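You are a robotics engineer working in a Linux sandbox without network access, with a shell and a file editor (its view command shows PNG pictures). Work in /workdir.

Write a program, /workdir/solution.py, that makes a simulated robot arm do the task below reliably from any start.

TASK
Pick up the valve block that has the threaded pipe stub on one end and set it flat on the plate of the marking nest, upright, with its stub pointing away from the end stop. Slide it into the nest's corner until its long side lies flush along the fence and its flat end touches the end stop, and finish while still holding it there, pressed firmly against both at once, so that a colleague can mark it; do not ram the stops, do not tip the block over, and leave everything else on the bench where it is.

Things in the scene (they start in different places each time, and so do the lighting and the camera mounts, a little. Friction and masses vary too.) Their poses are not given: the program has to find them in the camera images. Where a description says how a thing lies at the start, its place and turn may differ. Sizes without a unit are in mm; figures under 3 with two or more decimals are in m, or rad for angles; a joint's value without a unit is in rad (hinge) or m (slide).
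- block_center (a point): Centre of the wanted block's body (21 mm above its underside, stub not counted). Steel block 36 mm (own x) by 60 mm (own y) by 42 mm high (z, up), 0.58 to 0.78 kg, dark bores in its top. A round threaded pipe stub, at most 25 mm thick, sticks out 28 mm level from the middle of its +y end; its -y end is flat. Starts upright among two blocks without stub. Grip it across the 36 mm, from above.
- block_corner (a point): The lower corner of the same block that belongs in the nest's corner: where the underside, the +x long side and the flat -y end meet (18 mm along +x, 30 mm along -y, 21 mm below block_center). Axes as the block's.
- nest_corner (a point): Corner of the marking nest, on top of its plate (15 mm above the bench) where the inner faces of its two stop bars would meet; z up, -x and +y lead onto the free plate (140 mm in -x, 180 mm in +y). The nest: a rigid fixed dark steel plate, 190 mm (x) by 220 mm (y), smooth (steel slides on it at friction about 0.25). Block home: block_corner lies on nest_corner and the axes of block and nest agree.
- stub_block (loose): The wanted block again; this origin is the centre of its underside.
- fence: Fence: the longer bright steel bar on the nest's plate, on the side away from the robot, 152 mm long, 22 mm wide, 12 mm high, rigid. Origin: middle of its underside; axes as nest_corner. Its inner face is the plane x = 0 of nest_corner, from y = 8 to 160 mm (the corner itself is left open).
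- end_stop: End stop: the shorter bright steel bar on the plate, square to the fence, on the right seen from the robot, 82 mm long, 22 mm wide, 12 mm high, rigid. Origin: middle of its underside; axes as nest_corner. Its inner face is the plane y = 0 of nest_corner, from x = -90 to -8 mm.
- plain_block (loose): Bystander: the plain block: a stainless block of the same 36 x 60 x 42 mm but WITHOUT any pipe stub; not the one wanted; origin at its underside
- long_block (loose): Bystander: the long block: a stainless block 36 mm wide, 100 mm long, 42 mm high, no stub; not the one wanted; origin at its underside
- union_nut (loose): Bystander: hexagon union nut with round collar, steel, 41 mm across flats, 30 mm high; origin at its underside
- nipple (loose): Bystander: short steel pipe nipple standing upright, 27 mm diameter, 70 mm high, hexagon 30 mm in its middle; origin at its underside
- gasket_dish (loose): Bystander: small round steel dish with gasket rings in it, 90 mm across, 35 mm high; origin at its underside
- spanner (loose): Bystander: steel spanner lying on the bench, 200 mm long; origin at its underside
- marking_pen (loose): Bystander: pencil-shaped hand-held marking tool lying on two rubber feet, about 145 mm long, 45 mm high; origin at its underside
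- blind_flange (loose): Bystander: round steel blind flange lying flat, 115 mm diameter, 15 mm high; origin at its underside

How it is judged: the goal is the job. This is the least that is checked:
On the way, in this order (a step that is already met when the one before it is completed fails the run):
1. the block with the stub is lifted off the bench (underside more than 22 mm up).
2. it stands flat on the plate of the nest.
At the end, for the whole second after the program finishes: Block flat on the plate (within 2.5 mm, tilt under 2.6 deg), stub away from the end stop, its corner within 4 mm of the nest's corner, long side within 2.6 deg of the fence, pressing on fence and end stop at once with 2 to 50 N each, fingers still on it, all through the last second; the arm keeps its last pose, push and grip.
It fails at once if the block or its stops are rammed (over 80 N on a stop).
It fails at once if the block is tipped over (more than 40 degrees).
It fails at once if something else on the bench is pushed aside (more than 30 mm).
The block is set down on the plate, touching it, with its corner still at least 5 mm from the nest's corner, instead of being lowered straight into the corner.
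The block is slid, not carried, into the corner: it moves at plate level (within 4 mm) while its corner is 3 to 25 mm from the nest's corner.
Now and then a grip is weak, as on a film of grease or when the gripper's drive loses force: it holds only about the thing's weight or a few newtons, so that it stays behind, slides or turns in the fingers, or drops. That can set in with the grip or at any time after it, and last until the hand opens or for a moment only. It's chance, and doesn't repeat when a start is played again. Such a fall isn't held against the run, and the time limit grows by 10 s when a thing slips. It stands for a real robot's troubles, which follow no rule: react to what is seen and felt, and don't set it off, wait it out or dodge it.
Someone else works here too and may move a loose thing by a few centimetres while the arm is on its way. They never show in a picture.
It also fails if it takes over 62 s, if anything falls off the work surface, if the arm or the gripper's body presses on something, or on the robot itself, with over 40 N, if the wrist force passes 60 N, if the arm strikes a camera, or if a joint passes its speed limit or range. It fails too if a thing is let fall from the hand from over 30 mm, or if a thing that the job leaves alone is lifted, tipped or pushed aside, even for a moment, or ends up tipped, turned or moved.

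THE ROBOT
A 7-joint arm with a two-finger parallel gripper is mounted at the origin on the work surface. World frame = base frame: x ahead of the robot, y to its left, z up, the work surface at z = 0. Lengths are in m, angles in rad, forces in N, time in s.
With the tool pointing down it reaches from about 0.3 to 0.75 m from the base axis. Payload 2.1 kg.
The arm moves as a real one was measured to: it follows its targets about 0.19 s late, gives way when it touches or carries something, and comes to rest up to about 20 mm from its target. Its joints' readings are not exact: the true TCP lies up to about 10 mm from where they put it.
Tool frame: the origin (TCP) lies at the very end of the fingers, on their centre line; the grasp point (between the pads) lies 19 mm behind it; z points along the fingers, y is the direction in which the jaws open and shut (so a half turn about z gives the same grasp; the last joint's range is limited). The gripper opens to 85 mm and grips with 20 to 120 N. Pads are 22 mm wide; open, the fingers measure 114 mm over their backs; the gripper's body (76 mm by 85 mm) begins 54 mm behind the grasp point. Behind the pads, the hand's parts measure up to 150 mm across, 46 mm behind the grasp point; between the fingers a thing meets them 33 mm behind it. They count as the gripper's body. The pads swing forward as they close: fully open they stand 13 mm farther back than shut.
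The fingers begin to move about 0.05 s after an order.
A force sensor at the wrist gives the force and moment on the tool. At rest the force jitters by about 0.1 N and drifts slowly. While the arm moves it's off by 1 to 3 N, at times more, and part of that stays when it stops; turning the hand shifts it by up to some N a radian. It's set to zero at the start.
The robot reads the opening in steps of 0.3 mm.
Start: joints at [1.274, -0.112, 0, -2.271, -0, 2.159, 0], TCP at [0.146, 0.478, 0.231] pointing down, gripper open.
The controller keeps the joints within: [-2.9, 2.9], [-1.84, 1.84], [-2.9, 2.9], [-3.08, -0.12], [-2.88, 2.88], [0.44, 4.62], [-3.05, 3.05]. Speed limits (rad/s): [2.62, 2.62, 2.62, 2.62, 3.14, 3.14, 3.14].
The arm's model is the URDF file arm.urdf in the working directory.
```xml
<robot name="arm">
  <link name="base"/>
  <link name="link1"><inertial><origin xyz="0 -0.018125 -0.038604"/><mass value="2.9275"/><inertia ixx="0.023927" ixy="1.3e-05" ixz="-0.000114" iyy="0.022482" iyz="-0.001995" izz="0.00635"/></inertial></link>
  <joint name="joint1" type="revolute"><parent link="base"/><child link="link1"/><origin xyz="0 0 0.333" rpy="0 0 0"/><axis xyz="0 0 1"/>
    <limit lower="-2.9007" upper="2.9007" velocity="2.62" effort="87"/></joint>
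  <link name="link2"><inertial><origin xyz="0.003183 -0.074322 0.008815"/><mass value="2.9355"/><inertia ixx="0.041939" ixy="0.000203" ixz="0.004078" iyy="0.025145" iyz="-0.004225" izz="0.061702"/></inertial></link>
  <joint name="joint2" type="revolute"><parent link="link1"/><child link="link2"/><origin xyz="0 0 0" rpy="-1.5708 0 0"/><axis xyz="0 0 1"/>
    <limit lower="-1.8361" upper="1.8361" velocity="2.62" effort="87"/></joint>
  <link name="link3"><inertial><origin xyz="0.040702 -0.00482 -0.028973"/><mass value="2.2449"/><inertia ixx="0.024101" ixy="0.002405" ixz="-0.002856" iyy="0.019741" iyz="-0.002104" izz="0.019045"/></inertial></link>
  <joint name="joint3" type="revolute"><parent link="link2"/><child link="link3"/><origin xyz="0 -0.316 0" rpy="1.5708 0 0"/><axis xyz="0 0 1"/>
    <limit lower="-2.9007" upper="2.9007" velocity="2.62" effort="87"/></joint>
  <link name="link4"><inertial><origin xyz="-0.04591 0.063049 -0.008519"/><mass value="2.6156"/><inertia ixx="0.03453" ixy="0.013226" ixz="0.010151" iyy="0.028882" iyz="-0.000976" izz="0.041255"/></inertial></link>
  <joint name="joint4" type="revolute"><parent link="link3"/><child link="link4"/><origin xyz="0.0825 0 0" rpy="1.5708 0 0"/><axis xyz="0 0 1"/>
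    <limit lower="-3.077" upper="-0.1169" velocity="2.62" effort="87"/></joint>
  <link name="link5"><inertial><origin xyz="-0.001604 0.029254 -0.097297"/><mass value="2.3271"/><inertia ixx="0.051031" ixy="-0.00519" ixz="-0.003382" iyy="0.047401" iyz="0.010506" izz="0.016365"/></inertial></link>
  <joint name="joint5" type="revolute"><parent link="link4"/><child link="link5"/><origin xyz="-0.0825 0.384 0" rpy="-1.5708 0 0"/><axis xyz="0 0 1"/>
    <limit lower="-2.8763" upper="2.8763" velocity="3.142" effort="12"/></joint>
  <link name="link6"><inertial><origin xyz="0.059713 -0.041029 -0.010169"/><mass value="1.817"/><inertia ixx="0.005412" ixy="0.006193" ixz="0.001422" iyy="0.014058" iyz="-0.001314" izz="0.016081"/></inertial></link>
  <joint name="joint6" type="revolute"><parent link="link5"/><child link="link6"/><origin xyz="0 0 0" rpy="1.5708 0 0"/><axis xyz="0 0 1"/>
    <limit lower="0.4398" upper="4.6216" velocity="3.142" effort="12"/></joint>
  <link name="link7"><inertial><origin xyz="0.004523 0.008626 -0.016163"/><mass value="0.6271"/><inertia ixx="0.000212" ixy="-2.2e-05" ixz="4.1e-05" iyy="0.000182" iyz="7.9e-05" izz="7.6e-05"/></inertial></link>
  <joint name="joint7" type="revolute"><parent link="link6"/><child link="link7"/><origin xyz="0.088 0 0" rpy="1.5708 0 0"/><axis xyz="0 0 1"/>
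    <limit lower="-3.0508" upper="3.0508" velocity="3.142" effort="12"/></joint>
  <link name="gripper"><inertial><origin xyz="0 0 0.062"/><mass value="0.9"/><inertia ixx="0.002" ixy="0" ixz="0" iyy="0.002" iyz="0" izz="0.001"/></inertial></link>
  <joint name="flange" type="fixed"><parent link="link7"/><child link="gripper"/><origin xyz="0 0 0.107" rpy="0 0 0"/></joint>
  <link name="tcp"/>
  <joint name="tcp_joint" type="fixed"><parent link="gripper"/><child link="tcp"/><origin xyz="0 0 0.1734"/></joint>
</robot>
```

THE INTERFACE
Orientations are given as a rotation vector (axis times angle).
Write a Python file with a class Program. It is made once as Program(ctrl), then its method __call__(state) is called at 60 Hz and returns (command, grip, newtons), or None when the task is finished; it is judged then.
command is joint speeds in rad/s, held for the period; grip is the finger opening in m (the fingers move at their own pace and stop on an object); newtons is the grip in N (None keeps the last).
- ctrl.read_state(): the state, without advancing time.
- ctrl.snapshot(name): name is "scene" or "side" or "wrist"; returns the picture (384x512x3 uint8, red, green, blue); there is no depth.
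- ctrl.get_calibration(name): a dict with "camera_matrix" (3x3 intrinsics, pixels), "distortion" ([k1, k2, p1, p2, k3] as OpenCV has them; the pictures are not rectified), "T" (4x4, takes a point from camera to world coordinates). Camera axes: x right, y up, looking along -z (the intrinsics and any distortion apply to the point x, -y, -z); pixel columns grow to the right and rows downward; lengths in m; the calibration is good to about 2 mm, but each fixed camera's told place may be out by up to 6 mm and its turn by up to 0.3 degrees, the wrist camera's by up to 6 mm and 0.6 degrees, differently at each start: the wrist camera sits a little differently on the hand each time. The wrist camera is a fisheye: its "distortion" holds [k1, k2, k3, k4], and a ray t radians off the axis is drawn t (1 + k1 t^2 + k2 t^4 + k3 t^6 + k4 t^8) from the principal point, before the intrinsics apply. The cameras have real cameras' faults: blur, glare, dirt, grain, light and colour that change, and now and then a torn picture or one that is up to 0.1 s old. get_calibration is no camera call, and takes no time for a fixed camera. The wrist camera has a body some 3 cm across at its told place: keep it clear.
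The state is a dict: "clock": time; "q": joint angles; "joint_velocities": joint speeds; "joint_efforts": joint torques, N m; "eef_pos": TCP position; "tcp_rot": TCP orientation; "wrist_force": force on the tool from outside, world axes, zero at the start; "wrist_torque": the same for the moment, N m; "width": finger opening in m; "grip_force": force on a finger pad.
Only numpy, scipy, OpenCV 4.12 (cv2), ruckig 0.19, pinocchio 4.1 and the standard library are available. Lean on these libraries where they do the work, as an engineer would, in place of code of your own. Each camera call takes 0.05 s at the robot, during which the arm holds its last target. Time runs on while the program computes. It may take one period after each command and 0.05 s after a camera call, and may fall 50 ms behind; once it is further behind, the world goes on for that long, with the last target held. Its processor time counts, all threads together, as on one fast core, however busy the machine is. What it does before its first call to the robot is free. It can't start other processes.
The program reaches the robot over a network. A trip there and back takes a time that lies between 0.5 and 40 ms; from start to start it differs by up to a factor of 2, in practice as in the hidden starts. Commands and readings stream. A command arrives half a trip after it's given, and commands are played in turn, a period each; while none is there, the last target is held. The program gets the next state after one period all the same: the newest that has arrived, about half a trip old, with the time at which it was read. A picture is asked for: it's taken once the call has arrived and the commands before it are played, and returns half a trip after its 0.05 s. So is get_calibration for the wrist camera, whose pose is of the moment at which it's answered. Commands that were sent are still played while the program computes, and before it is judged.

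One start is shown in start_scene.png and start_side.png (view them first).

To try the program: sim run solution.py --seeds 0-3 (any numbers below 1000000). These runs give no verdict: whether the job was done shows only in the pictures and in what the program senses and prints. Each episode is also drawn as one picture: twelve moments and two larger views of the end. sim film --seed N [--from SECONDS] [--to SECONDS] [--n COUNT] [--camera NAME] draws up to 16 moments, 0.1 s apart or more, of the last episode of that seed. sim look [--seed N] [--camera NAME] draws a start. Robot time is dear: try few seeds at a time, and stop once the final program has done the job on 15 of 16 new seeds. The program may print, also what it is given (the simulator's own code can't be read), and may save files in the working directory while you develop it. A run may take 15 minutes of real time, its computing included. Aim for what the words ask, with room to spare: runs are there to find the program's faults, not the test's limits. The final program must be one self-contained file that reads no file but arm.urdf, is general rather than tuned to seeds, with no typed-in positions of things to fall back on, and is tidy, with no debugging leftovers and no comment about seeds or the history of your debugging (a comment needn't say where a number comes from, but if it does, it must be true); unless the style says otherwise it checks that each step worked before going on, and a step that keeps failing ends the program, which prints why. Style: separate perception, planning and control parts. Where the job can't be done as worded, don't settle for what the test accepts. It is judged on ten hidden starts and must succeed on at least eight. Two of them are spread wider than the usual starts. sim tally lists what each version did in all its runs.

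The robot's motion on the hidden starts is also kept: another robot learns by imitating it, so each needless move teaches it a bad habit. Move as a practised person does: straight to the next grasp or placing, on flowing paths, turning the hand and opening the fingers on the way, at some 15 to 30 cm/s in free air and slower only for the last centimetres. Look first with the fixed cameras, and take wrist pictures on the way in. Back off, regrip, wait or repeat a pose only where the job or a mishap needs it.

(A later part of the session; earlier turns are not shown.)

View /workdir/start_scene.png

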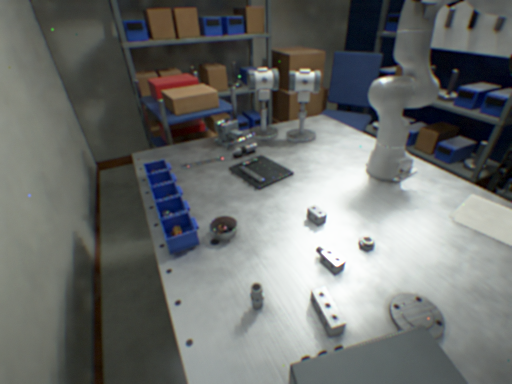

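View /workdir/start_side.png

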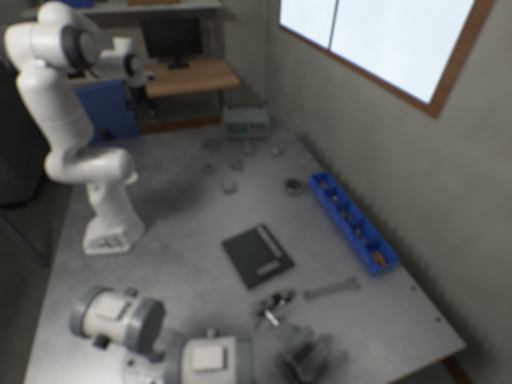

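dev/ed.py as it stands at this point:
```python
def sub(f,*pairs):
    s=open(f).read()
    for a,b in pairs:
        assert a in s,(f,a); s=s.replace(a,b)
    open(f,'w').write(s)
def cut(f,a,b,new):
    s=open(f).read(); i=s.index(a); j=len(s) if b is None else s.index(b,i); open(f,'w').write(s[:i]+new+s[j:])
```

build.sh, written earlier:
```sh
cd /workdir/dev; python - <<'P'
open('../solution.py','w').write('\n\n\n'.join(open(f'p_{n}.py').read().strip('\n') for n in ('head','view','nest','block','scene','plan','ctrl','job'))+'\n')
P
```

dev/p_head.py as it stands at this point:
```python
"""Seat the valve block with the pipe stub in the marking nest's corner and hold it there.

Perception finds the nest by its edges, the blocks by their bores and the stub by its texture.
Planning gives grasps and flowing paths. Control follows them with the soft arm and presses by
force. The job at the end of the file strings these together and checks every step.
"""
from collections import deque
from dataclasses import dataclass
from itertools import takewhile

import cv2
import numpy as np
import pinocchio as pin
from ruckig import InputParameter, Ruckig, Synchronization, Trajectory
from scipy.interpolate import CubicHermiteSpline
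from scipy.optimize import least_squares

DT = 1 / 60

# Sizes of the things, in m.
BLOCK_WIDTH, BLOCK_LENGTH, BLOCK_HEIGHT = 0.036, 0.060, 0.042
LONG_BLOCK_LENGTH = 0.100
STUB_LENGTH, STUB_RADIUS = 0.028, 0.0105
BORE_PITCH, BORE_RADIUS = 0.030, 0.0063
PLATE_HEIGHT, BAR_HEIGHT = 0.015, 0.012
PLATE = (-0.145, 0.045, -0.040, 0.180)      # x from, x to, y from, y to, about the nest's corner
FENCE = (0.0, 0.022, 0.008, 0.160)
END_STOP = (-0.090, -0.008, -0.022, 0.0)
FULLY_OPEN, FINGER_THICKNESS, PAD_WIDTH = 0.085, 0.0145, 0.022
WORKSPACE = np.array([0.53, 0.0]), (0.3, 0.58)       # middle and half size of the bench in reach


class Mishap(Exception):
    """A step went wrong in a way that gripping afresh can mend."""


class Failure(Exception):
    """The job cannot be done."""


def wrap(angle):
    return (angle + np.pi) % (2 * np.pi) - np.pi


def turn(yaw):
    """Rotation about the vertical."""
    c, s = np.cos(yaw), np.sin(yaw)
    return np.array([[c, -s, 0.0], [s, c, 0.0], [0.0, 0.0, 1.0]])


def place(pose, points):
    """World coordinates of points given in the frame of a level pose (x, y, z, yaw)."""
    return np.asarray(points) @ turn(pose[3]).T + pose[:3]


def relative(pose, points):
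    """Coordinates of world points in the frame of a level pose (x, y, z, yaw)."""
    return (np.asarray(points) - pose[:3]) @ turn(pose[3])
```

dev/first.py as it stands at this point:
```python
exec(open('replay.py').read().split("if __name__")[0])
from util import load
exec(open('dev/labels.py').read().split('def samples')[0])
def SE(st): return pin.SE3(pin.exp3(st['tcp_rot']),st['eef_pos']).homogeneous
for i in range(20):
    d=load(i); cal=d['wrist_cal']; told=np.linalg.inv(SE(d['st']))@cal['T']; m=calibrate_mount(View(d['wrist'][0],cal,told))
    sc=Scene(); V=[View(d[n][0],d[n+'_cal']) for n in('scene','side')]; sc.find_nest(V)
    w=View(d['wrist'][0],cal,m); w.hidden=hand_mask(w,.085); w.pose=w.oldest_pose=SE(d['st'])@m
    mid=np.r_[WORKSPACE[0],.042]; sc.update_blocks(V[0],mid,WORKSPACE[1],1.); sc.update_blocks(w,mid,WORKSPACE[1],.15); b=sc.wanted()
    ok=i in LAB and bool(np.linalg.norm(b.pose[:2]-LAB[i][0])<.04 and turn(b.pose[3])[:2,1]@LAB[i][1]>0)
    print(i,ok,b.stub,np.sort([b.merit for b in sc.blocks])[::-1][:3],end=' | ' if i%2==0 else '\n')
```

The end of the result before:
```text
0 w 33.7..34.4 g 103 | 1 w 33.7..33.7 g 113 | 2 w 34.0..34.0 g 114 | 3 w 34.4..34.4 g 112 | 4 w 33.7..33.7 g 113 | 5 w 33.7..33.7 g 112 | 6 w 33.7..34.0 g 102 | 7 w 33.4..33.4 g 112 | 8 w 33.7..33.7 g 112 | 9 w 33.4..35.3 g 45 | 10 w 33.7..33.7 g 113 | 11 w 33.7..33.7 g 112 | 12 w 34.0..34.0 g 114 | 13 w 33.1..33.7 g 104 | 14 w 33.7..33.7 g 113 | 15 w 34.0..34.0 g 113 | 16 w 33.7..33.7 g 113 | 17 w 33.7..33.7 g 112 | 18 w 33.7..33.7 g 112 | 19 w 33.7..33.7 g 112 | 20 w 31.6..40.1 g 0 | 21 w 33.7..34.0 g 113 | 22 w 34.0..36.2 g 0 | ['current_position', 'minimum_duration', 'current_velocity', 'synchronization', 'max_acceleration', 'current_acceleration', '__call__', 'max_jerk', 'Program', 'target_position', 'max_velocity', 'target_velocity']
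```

```bash
cd /workdir/dev && export OMP_NUM_THREADS=1; python - <<'E'
from ed import *
sub('p_head.py',("(0.3, 0.58)       #","(0.31, 0.65)      #"),("the stub by its texture","the stub by its shading"))
E
cd ..; sh dev/build.sh; cd dev; python first.py; python - <<'E'
exec(open('/workdir/dev/labels.py').read().split('def samples')[0])
import numpy as np
P=np.array([v[0] for v in LAB.values()]); print(P.min(0),P.max(0))
E
```

```text
0 True [ 0.04 -0.33] [1.04 0.59 0.16] | 1 True [ 0.38 -1.03] [1.38 0.62 0.15]
2 True [ 0.47 -0.61] [ 1.47  0.45 -1.61] | 3 True [ 0.34 -0.65] [1.34 0.17 0.08]
4 True [ 0.78 -0.6 ] [1.78 0.72 0.18] | 5 True [-0.05 -0.84] [0.95 0.28 0.1 ]
6 True [ 0.15 -0.71] [1.15 0.44 0.21] | 7 True [ 0.35 -0.42] [1.35 0.56 0.21]
8 True [ 0.76 -0.5 ] [1.76 0.58 0.34] | 9 True [ 0.36 -0.66] [ 1.36  0.57 -1.83]
10 True [ 0.59 -0.19] [1.59 0.54 0.43] | 11 True [ 0.23 -0.29] [1.08 0.37 0.25]
12 True [ 0.67 -0.77] [1.67 0.77 0.28] | 13 True [ 0.61 -0.14] [1.61 0.54 0.19]
14 False [ 0.04 -0.43] [0.94 0.16 0.11] | 15 True [ 0.63 -0.77] [ 1.63  0.46 -0.09]
16 True [ 0.08 -0.29] [0.83 0.42 0.14] | 17 True [ 0.67 -1.  ] [1.67 0.47 0.21]
18 True [ 0.78 -0.55] [1.78 0.58 0.1 ] | 19 True [ 0.26 -0.9 ] [1.26 0.49 0.2 ]
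Traceback (most recent call last):
  File "<stdin>", line 1, in <module>
  File "<string>", line 2, in <module>
NameError: name 'np' is not defined
```

```bash
cd /workdir && sim run solution.py --seeds 23-26
```

```text
seed 23: ran (11.64 s, 0.23 s of it while the program computed)
  peaks (forces smoothed over 0.04 s; joint_speed as a share of its limit): {'wrist_N': 26.12, 'joint_speed': 0.5}; upsets: ['stub_block was moved 27 mm at 1.4 s']
  printed:
    Seated at 10.3 s, pushing 18 N toward the fence and 17 N toward the end stop; seen 1.1 mm and 0.1 deg from home.
seed 24: ran (12.12 s, 0.25 s of it while the program computed)
  peaks (forces smoothed over 0.04 s; joint_speed as a share of its limit): {'wrist_N': 25.22, 'joint_speed': 0.51}; upsets: ['stub_block was moved 35 mm at 1.6 s']
  printed:
    Seated at 10.8 s, pushing 18 N toward the fence and 16 N toward the end stop; seen 1.5 mm and 0.1 deg from home.
seed 25: ran (12.14 s, 0.19 s of it while the program computed)
  peaks (forces smoothed over 0.04 s; joint_speed as a share of its limit): {'wrist_N': 24.39, 'joint_speed': 0.36}
  printed:
    Seated at 10.8 s, pushing 16 N toward the fence and 16 N toward the end stop; seen 1.4 mm and 0.3 deg from home.
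seed 26: ran (11.66 s, 0.2 s of it while the program computed)
  peaks (forces smoothed over 0.04 s; joint_speed as a share of its limit): {'wrist_N': 22.03, 'joint_speed': 0.6}
  printed:
    Seated at 10.3 s, pushing 14 N toward the fence and 15 N toward the end stop; seen 2.1 mm and 0.3 deg from home.
seed 23 drawn, picture: /workdir/pics/film_56_23.png
seed 24 drawn, picture: /workdir/pics/film_56_24.png
seed 25 drawn, picture: /workdir/pics/film_56_25.png
seed 26 drawn, picture: /workdir/pics/film_56_26.png
4 run
```

```bash
cd /workdir && cat > dev/ends.py <<'E'
import sys,glob,os,cv2,numpy as np
ims=[]
for s in sys.argv[1:]:
    f=max(glob.glob(f'/workdir/pics/film_*_{s}.png'),key=os.path.getmtime); im=cv2.imread(f)
    w=cv2.resize(im[675+140:675+340,200:400],None,fx=2.3,fy=2.3,interpolation=cv2.INTER_CUBIC); w=(255*(w/255.)**.7).astype('u1')
    a=cv2.resize(im[0:225,0:300],(306,230)); b=cv2.resize(im[450:675,900:1200],(306,230))
    cv2.putText(w,s,(4,20),0,.7,(0,0,255),2); ims.append(np.hstack([w,np.vstack([a,b])]))
while len(ims)%2: ims.append(0*ims[0])
cv2.imwrite('/workdir/dev/b.png',np.vstack([np.hstack(ims[i:i+2]) for i in range(0,len(ims),2)]))
E
python dev/ends.py 23 24 25 26
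```

View /workdir/dev/b.png

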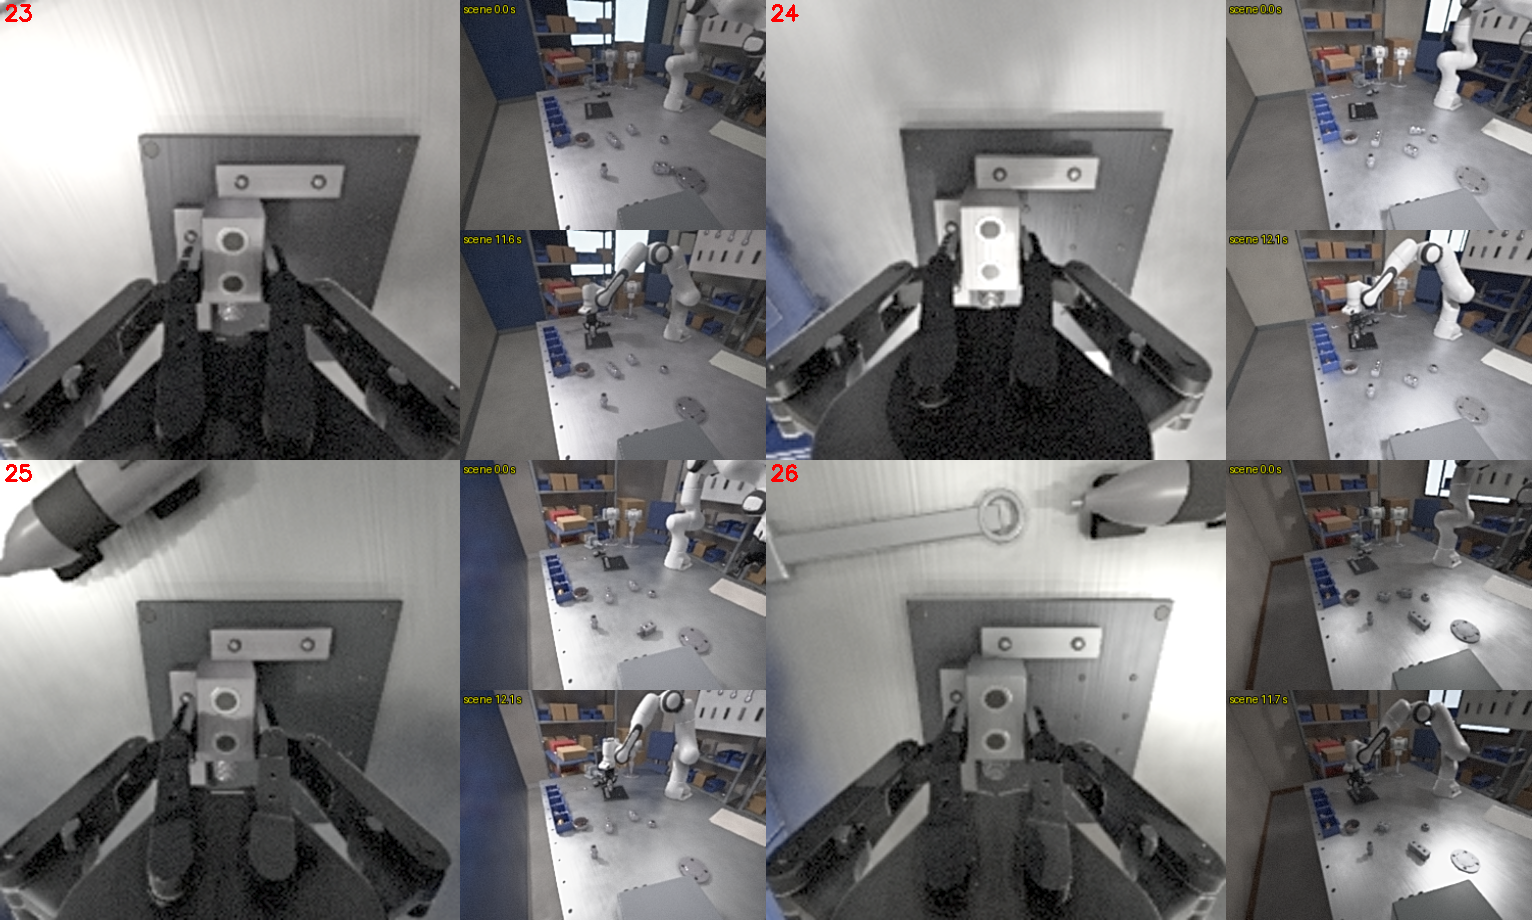

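```bash
cd /workdir && sim run solution.py --seeds 27-30 | grep -v drawn; python dev/ends.py 27 28 29 30
```

View /workdir/dev/b.png

```text
seed 27: ran (11.57 s, 0.26 s of it while the program computed)
  peaks (forces smoothed over 0.04 s; joint_speed as a share of its limit): {'wrist_N': 27.1, 'joint_speed': 0.44}; upsets: ['stub_block was moved 32 mm at 1.5 s']
  printed:
    Seated at 10.3 s, pushing 17 N toward the fence and 18 N toward the end stop; seen 1.0 mm and 0.2 deg from home.
seed 28: ran (11.76 s, 0.15 s of it while the program computed)
  peaks (forces smoothed over 0.04 s; joint_speed as a share of its limit): {'wrist_N': 23.23, 'joint_speed': 0.22}
  printed:
    Seated at 10.4 s, pushing 15 N toward the fence and 16 N toward the end stop; seen 2.3 mm and 0.2 deg from home.
seed 29: ran (11.42 s, 0.27 s of it while the program computed)
  peaks (forces smoothed over 0.04 s; joint_speed as a share of its limit): {'wrist_N': 22.95, 'joint_speed': 0.29}
  printed:
    Seated at 10.1 s, pushing 15 N toward the fence and 16 N toward the end stop; seen 3.4 mm and 1.0 deg from home.
seed 30: ran (11.15 s, 0.2 s of it while the program computed)
  peaks (forces smoothed over 0.04 s; joint_speed as a share of its limit): {'wrist_N': 22.25, 'joint_speed': 0.69}
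  printed:
    Seated at 9.8 s, pushing 14 N toward the fence and 16 N toward the end stop; seen 2.6 mm and 0.1 deg from home.
4 run
```

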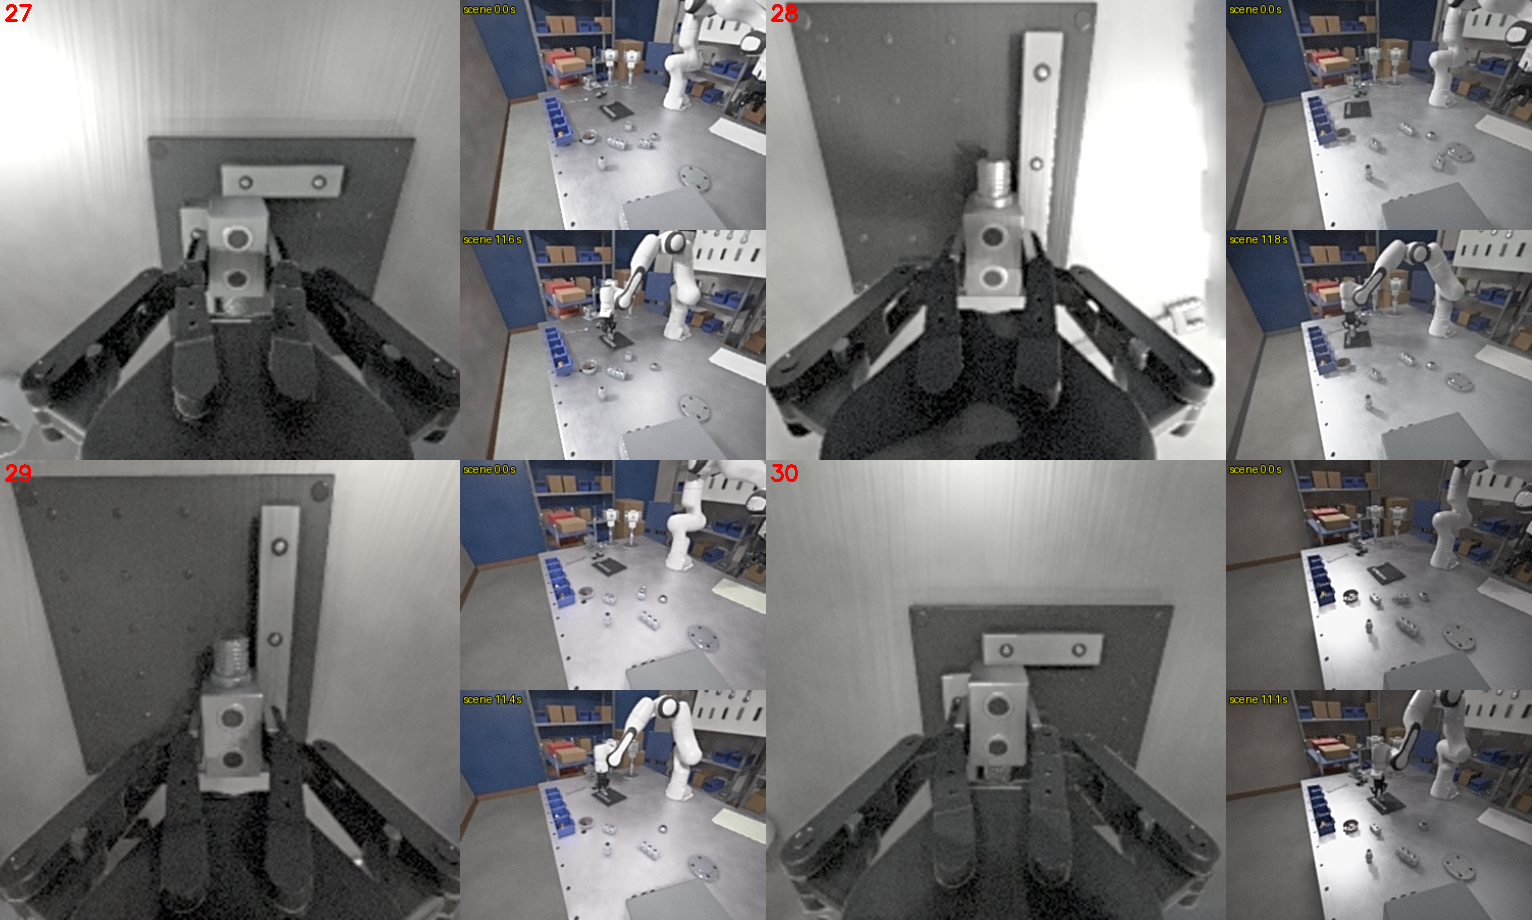

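```bash
cd /workdir && sim film --seed 27 --from 1.6 --to 3.4 --n 6 --camera wrist; sim run solution.py --seeds 31-34 | grep -v drawn; python dev/ends.py 31 32 33 34; ls -t pics | head -6
```

View /workdir/dev/b.png

```text
picture: /workdir/pics/part_1_27.png
seed 31: ran (12.23 s, 0.55 s of it while the program computed)
  peaks (forces smoothed over 0.04 s; joint_speed as a share of its limit): {'wrist_N': 23.56, 'joint_speed': 0.44}; upsets: ['stub_block was moved 18 mm at 2.3 s']
  printed:
    Seated at 10.9 s, pushing 15 N toward the fence and 16 N toward the end stop; seen 3.0 mm and 0.6 deg from home.
seed 32: ran (11.38 s, 0.38 s of it while the program computed)
  peaks (forces smoothed over 0.04 s; joint_speed as a share of its limit): {'wrist_N': 22.92, 'joint_speed': 0.68}
  printed:
    Seated at 10.1 s, pushing 15 N toward the fence and 16 N toward the end stop; seen 1.9 mm and 0.2 deg from home.
seed 33: ran (11.17 s, 0.21 s of it while the program computed)
  peaks (forces smoothed over 0.04 s; joint_speed as a share of its limit): {'wrist_N': 26.99, 'joint_speed': 0.45}; upsets: ['stub_block was moved 18 mm at 1.4 s']
  printed:
    Seated at 9.9 s, pushing 18 N toward the fence and 17 N toward the end stop; seen 1.3 mm and 0.1 deg from home.
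seed 34: ran (12.73 s, 0.3 s of it while the program computed)
  peaks (forces smoothed over 0.04 s; joint_speed as a share of its limit): {'wrist_N': 22.0, 'joint_speed': 0.38}
  printed:
    Seated at 11.4 s, pushing 14 N toward the fence and 15 N toward the end stop; seen 0.8 mm and 0.1 deg from home.
4 run
film_64_34.png
film_64_33.png
film_64_32.png
film_64_31.png
part_1_27.png
film_60_30.png
```

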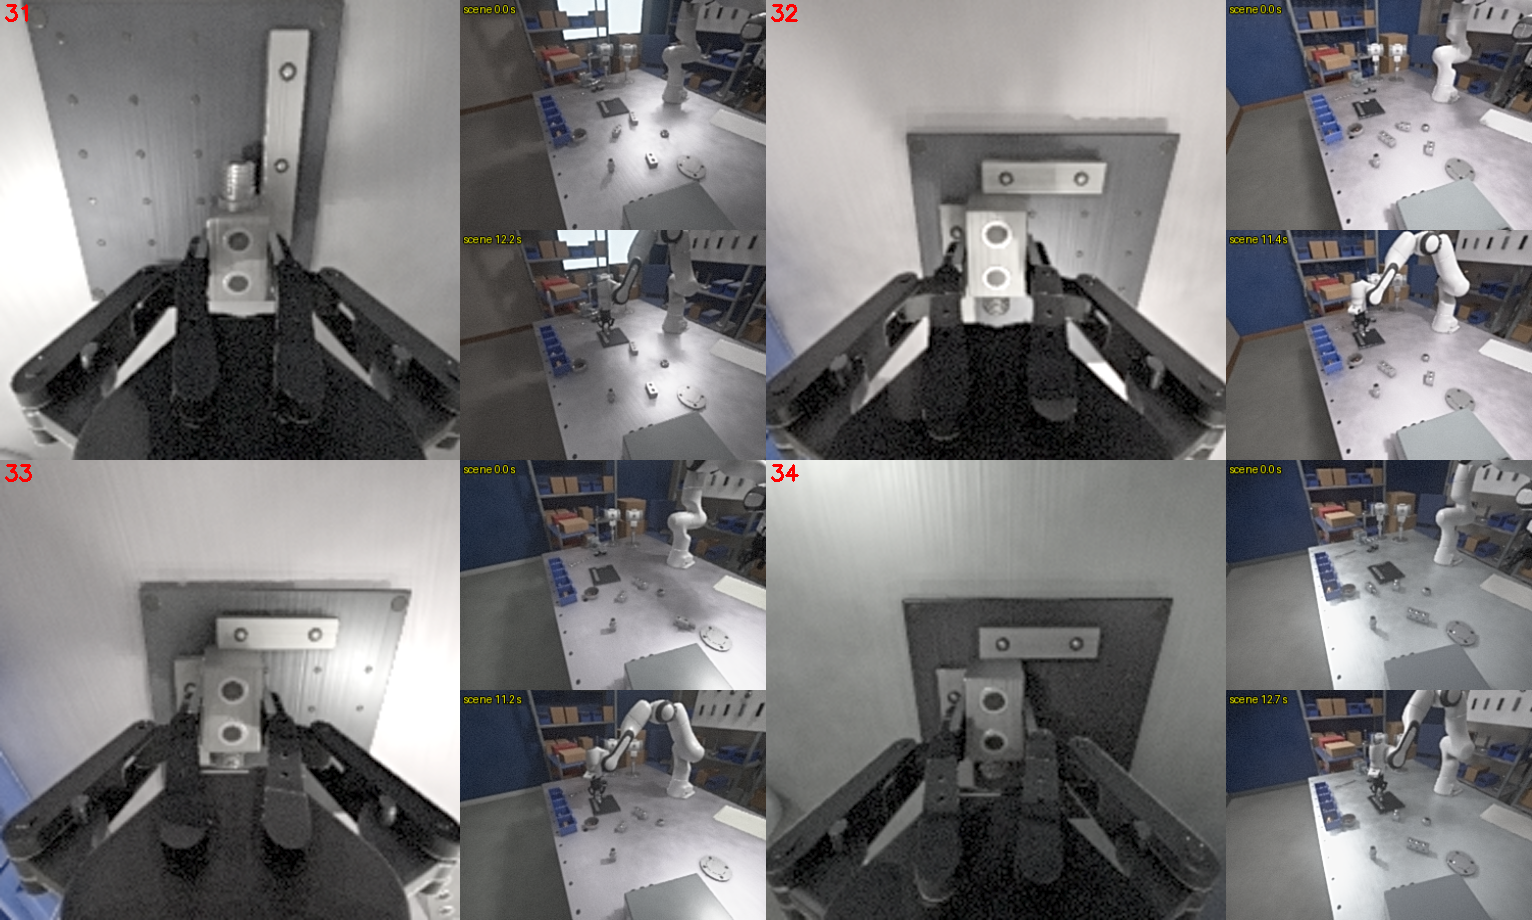

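View /workdir/pics/part_1_27.png

```bash
cd /workdir && sim run solution.py --seeds 35-38 | grep -v drawn; python dev/ends.py 35 36 37 38; sim tally
```

View /workdir/dev/b.png

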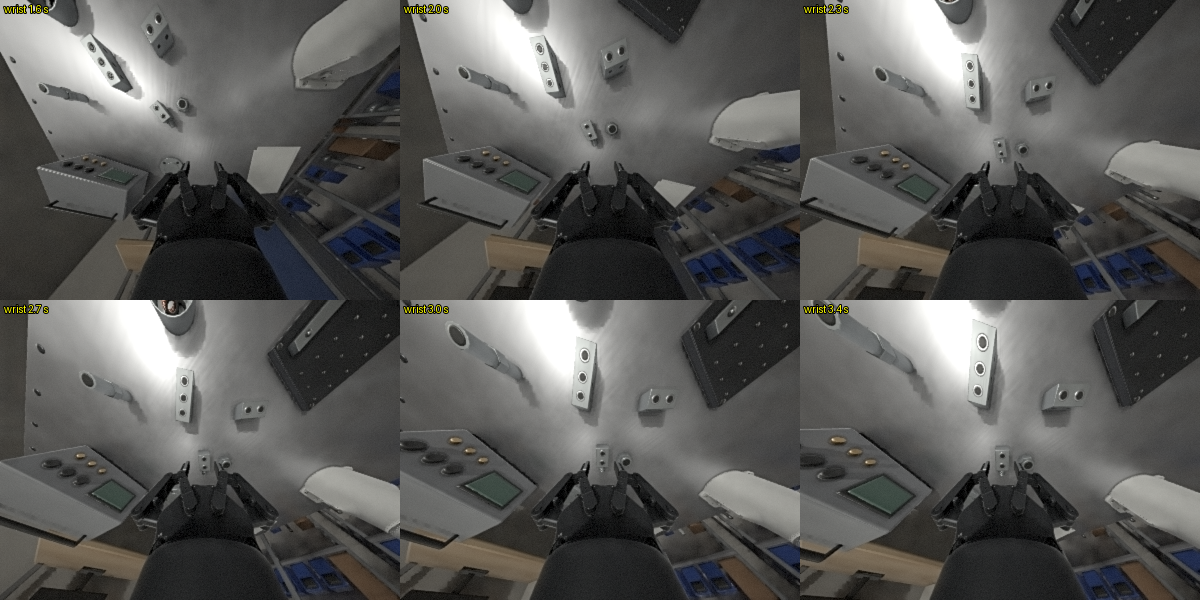

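```text
seed 35: ran (11.52 s, 0.23 s of it while the program computed)
  peaks (forces smoothed over 0.04 s; joint_speed as a share of its limit): {'wrist_N': 25.2, 'joint_speed': 0.45}; upsets: ['stub_block was moved 22 mm at 2.0 s']
  printed:
    Seated at 10.2 s, pushing 16 N toward the fence and 17 N toward the end stop; seen 1.1 mm and 0.0 deg from home.
seed 36: ran (11.12 s, 0.24 s of it while the program computed)
  peaks (forces smoothed over 0.04 s; joint_speed as a share of its limit): {'wrist_N': 26.78, 'joint_speed': 0.58}
  printed:
    Seated at 9.8 s, pushing 18 N toward the fence and 16 N toward the end stop; seen 2.3 mm and 0.6 deg from home.
seed 37: ran (12.01 s, 0.21 s of it while the program computed)
  peaks (forces smoothed over 0.04 s; joint_speed as a share of its limit): {'wrist_N': 22.69, 'joint_speed': 0.49}
  printed:
    Seated at 10.7 s, pushing 14 N toward the fence and 15 N toward the end stop; seen 1.2 mm and 0.4 deg from home.
seed 38: ran (11.86 s, 0.23 s of it while the program computed)
  peaks (forces smoothed over 0.04 s; joint_speed as a share of its limit): {'wrist_N': 21.6, 'joint_speed': 0.27}; upsets: ['stub_block was moved 34 mm at 1.2 s']
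  printed:
    Seated at 10.6 s, pushing 14 N toward the fence and 15 N toward the end stop; seen 2.4 mm and 0.2 deg from home.
4 run
version 1, dev/cap.py: 2 runs, on seeds 0-1; peak wrist force 0 N, highest fall 0 mm, largest shift of a thing to be left alone 0 mm
version 2, dev/cap.py: 18 runs, on seeds 2-19; peak wrist force 0 N, highest fall 0 mm, largest shift of a thing to be left alone 0 mm
version 3, dev/tour.py: 3 runs, on seeds 4-6; peak wrist force 2 N, highest fall 0 mm, largest shift of a thing to be left alone 0 mm
version 4, dev/logged.py: 5 runs, on seeds 0-4; peak wrist force 29 N, highest fall 0 mm, largest shift of a thing to be left alone 0 mm
version 5, dev/rock.py: 2 runs, on seeds 1-2; peak wrist force 12 N, highest fall 0 mm, largest shift of a thing to be left alone 0 mm
version 6, dev/logged.py: 19 runs, on seeds 1,5-19; peak wrist force 26 N, highest fall 0 mm, largest shift of a thing to be left alone 0 mm
version 7, dev/fault.py: 3 runs, on seeds 20-22; peak wrist force 26 N, highest fall 44 mm, largest shift of a thing to be left alone 2 mm
version 8, solution.py as it stands: 16 runs, on seeds 23-38; peak wrist force 27 N, highest fall 0 mm, largest shift of a thing to be left alone 0 mm
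```

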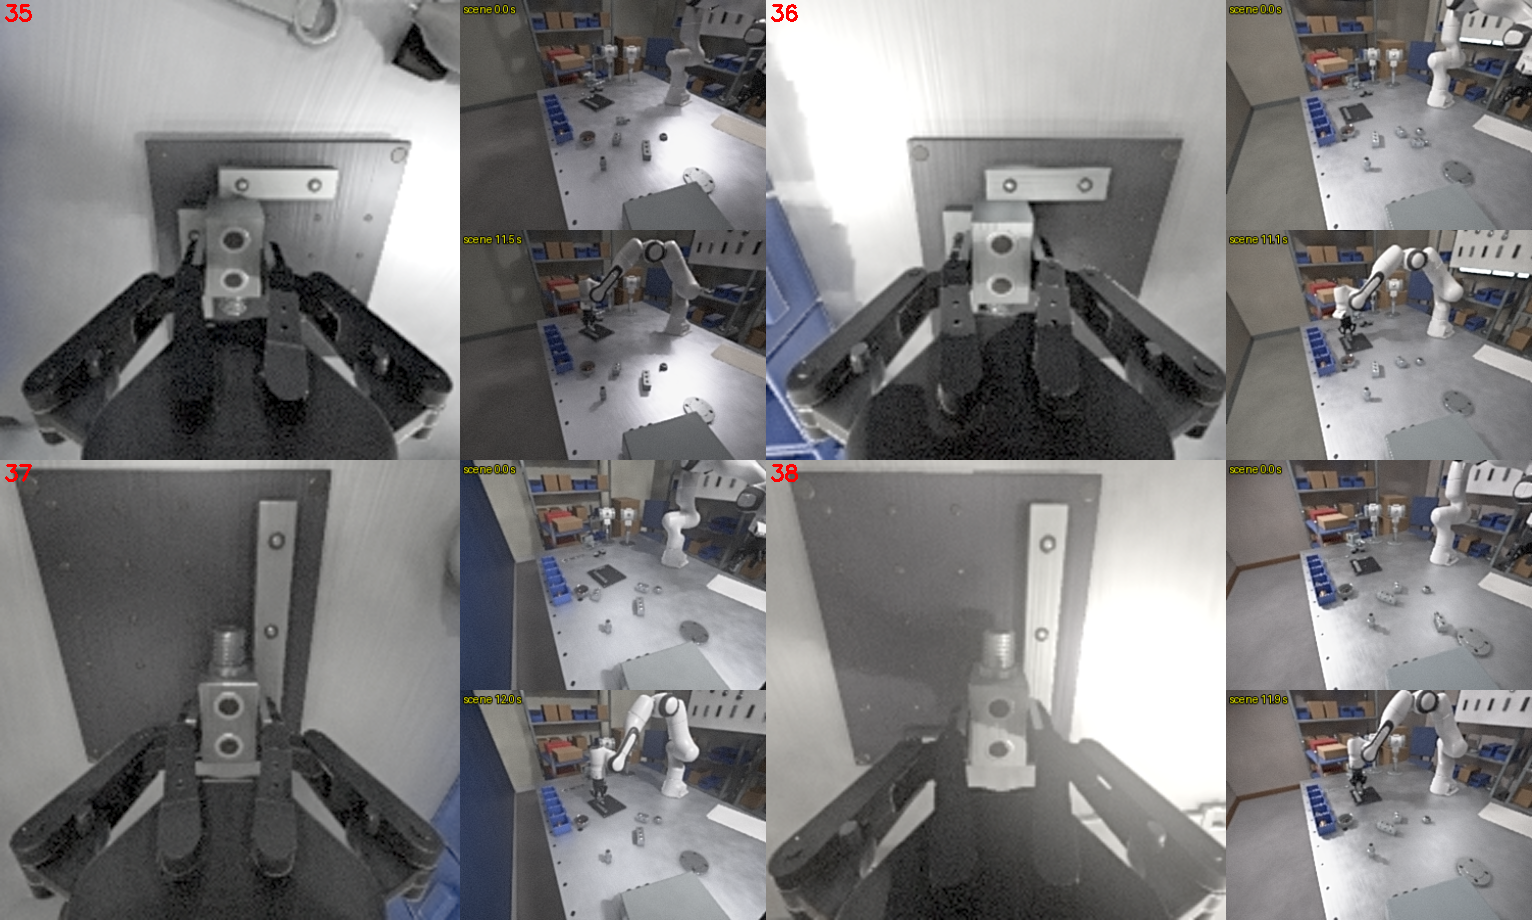

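```bash
cd /workdir && rm -rf __pycache__; grep -nEi 'seed|debug|todo|pickle|open\(|/workdir' solution.py; grep -n 'print(' solution.py; sim tally | tail -1; ls
```

```text
131:    def footprint(self, point):
137:        return min(1.0, 0.003 / self.footprint(point))
444:    for block in [block for block in candidates if view.footprint(block.pose[:3]) < 0.002][:10]:
466:    footprint = 1000 * view.footprint(middle)
685:            print("The finger pads cannot be made out; going by the wrist camera's told place.")
1077:            print(f"Giving up at {self.arm.now:.1f} s: {failure}.")
1100:                print(f"At {self.arm.now:.1f} s {mishap}.")
1274:        print("The wrist camera cannot make out the nest; going by the fixed cameras and by feel.")
1365:        print(f"Seated at {arm.now:.1f} s, pushing {force[0]:.0f} N toward the fence and {-force[1]:.0f} N "
version 8, solution.py as it stands: 16 runs, on seeds 23-38; peak wrist force 27 N, highest fall 0 mm, largest shift of a thing to be left alone 0 mm
arm.urdf
dev
pics
solution.py
start_scene.png
start_side.png
```

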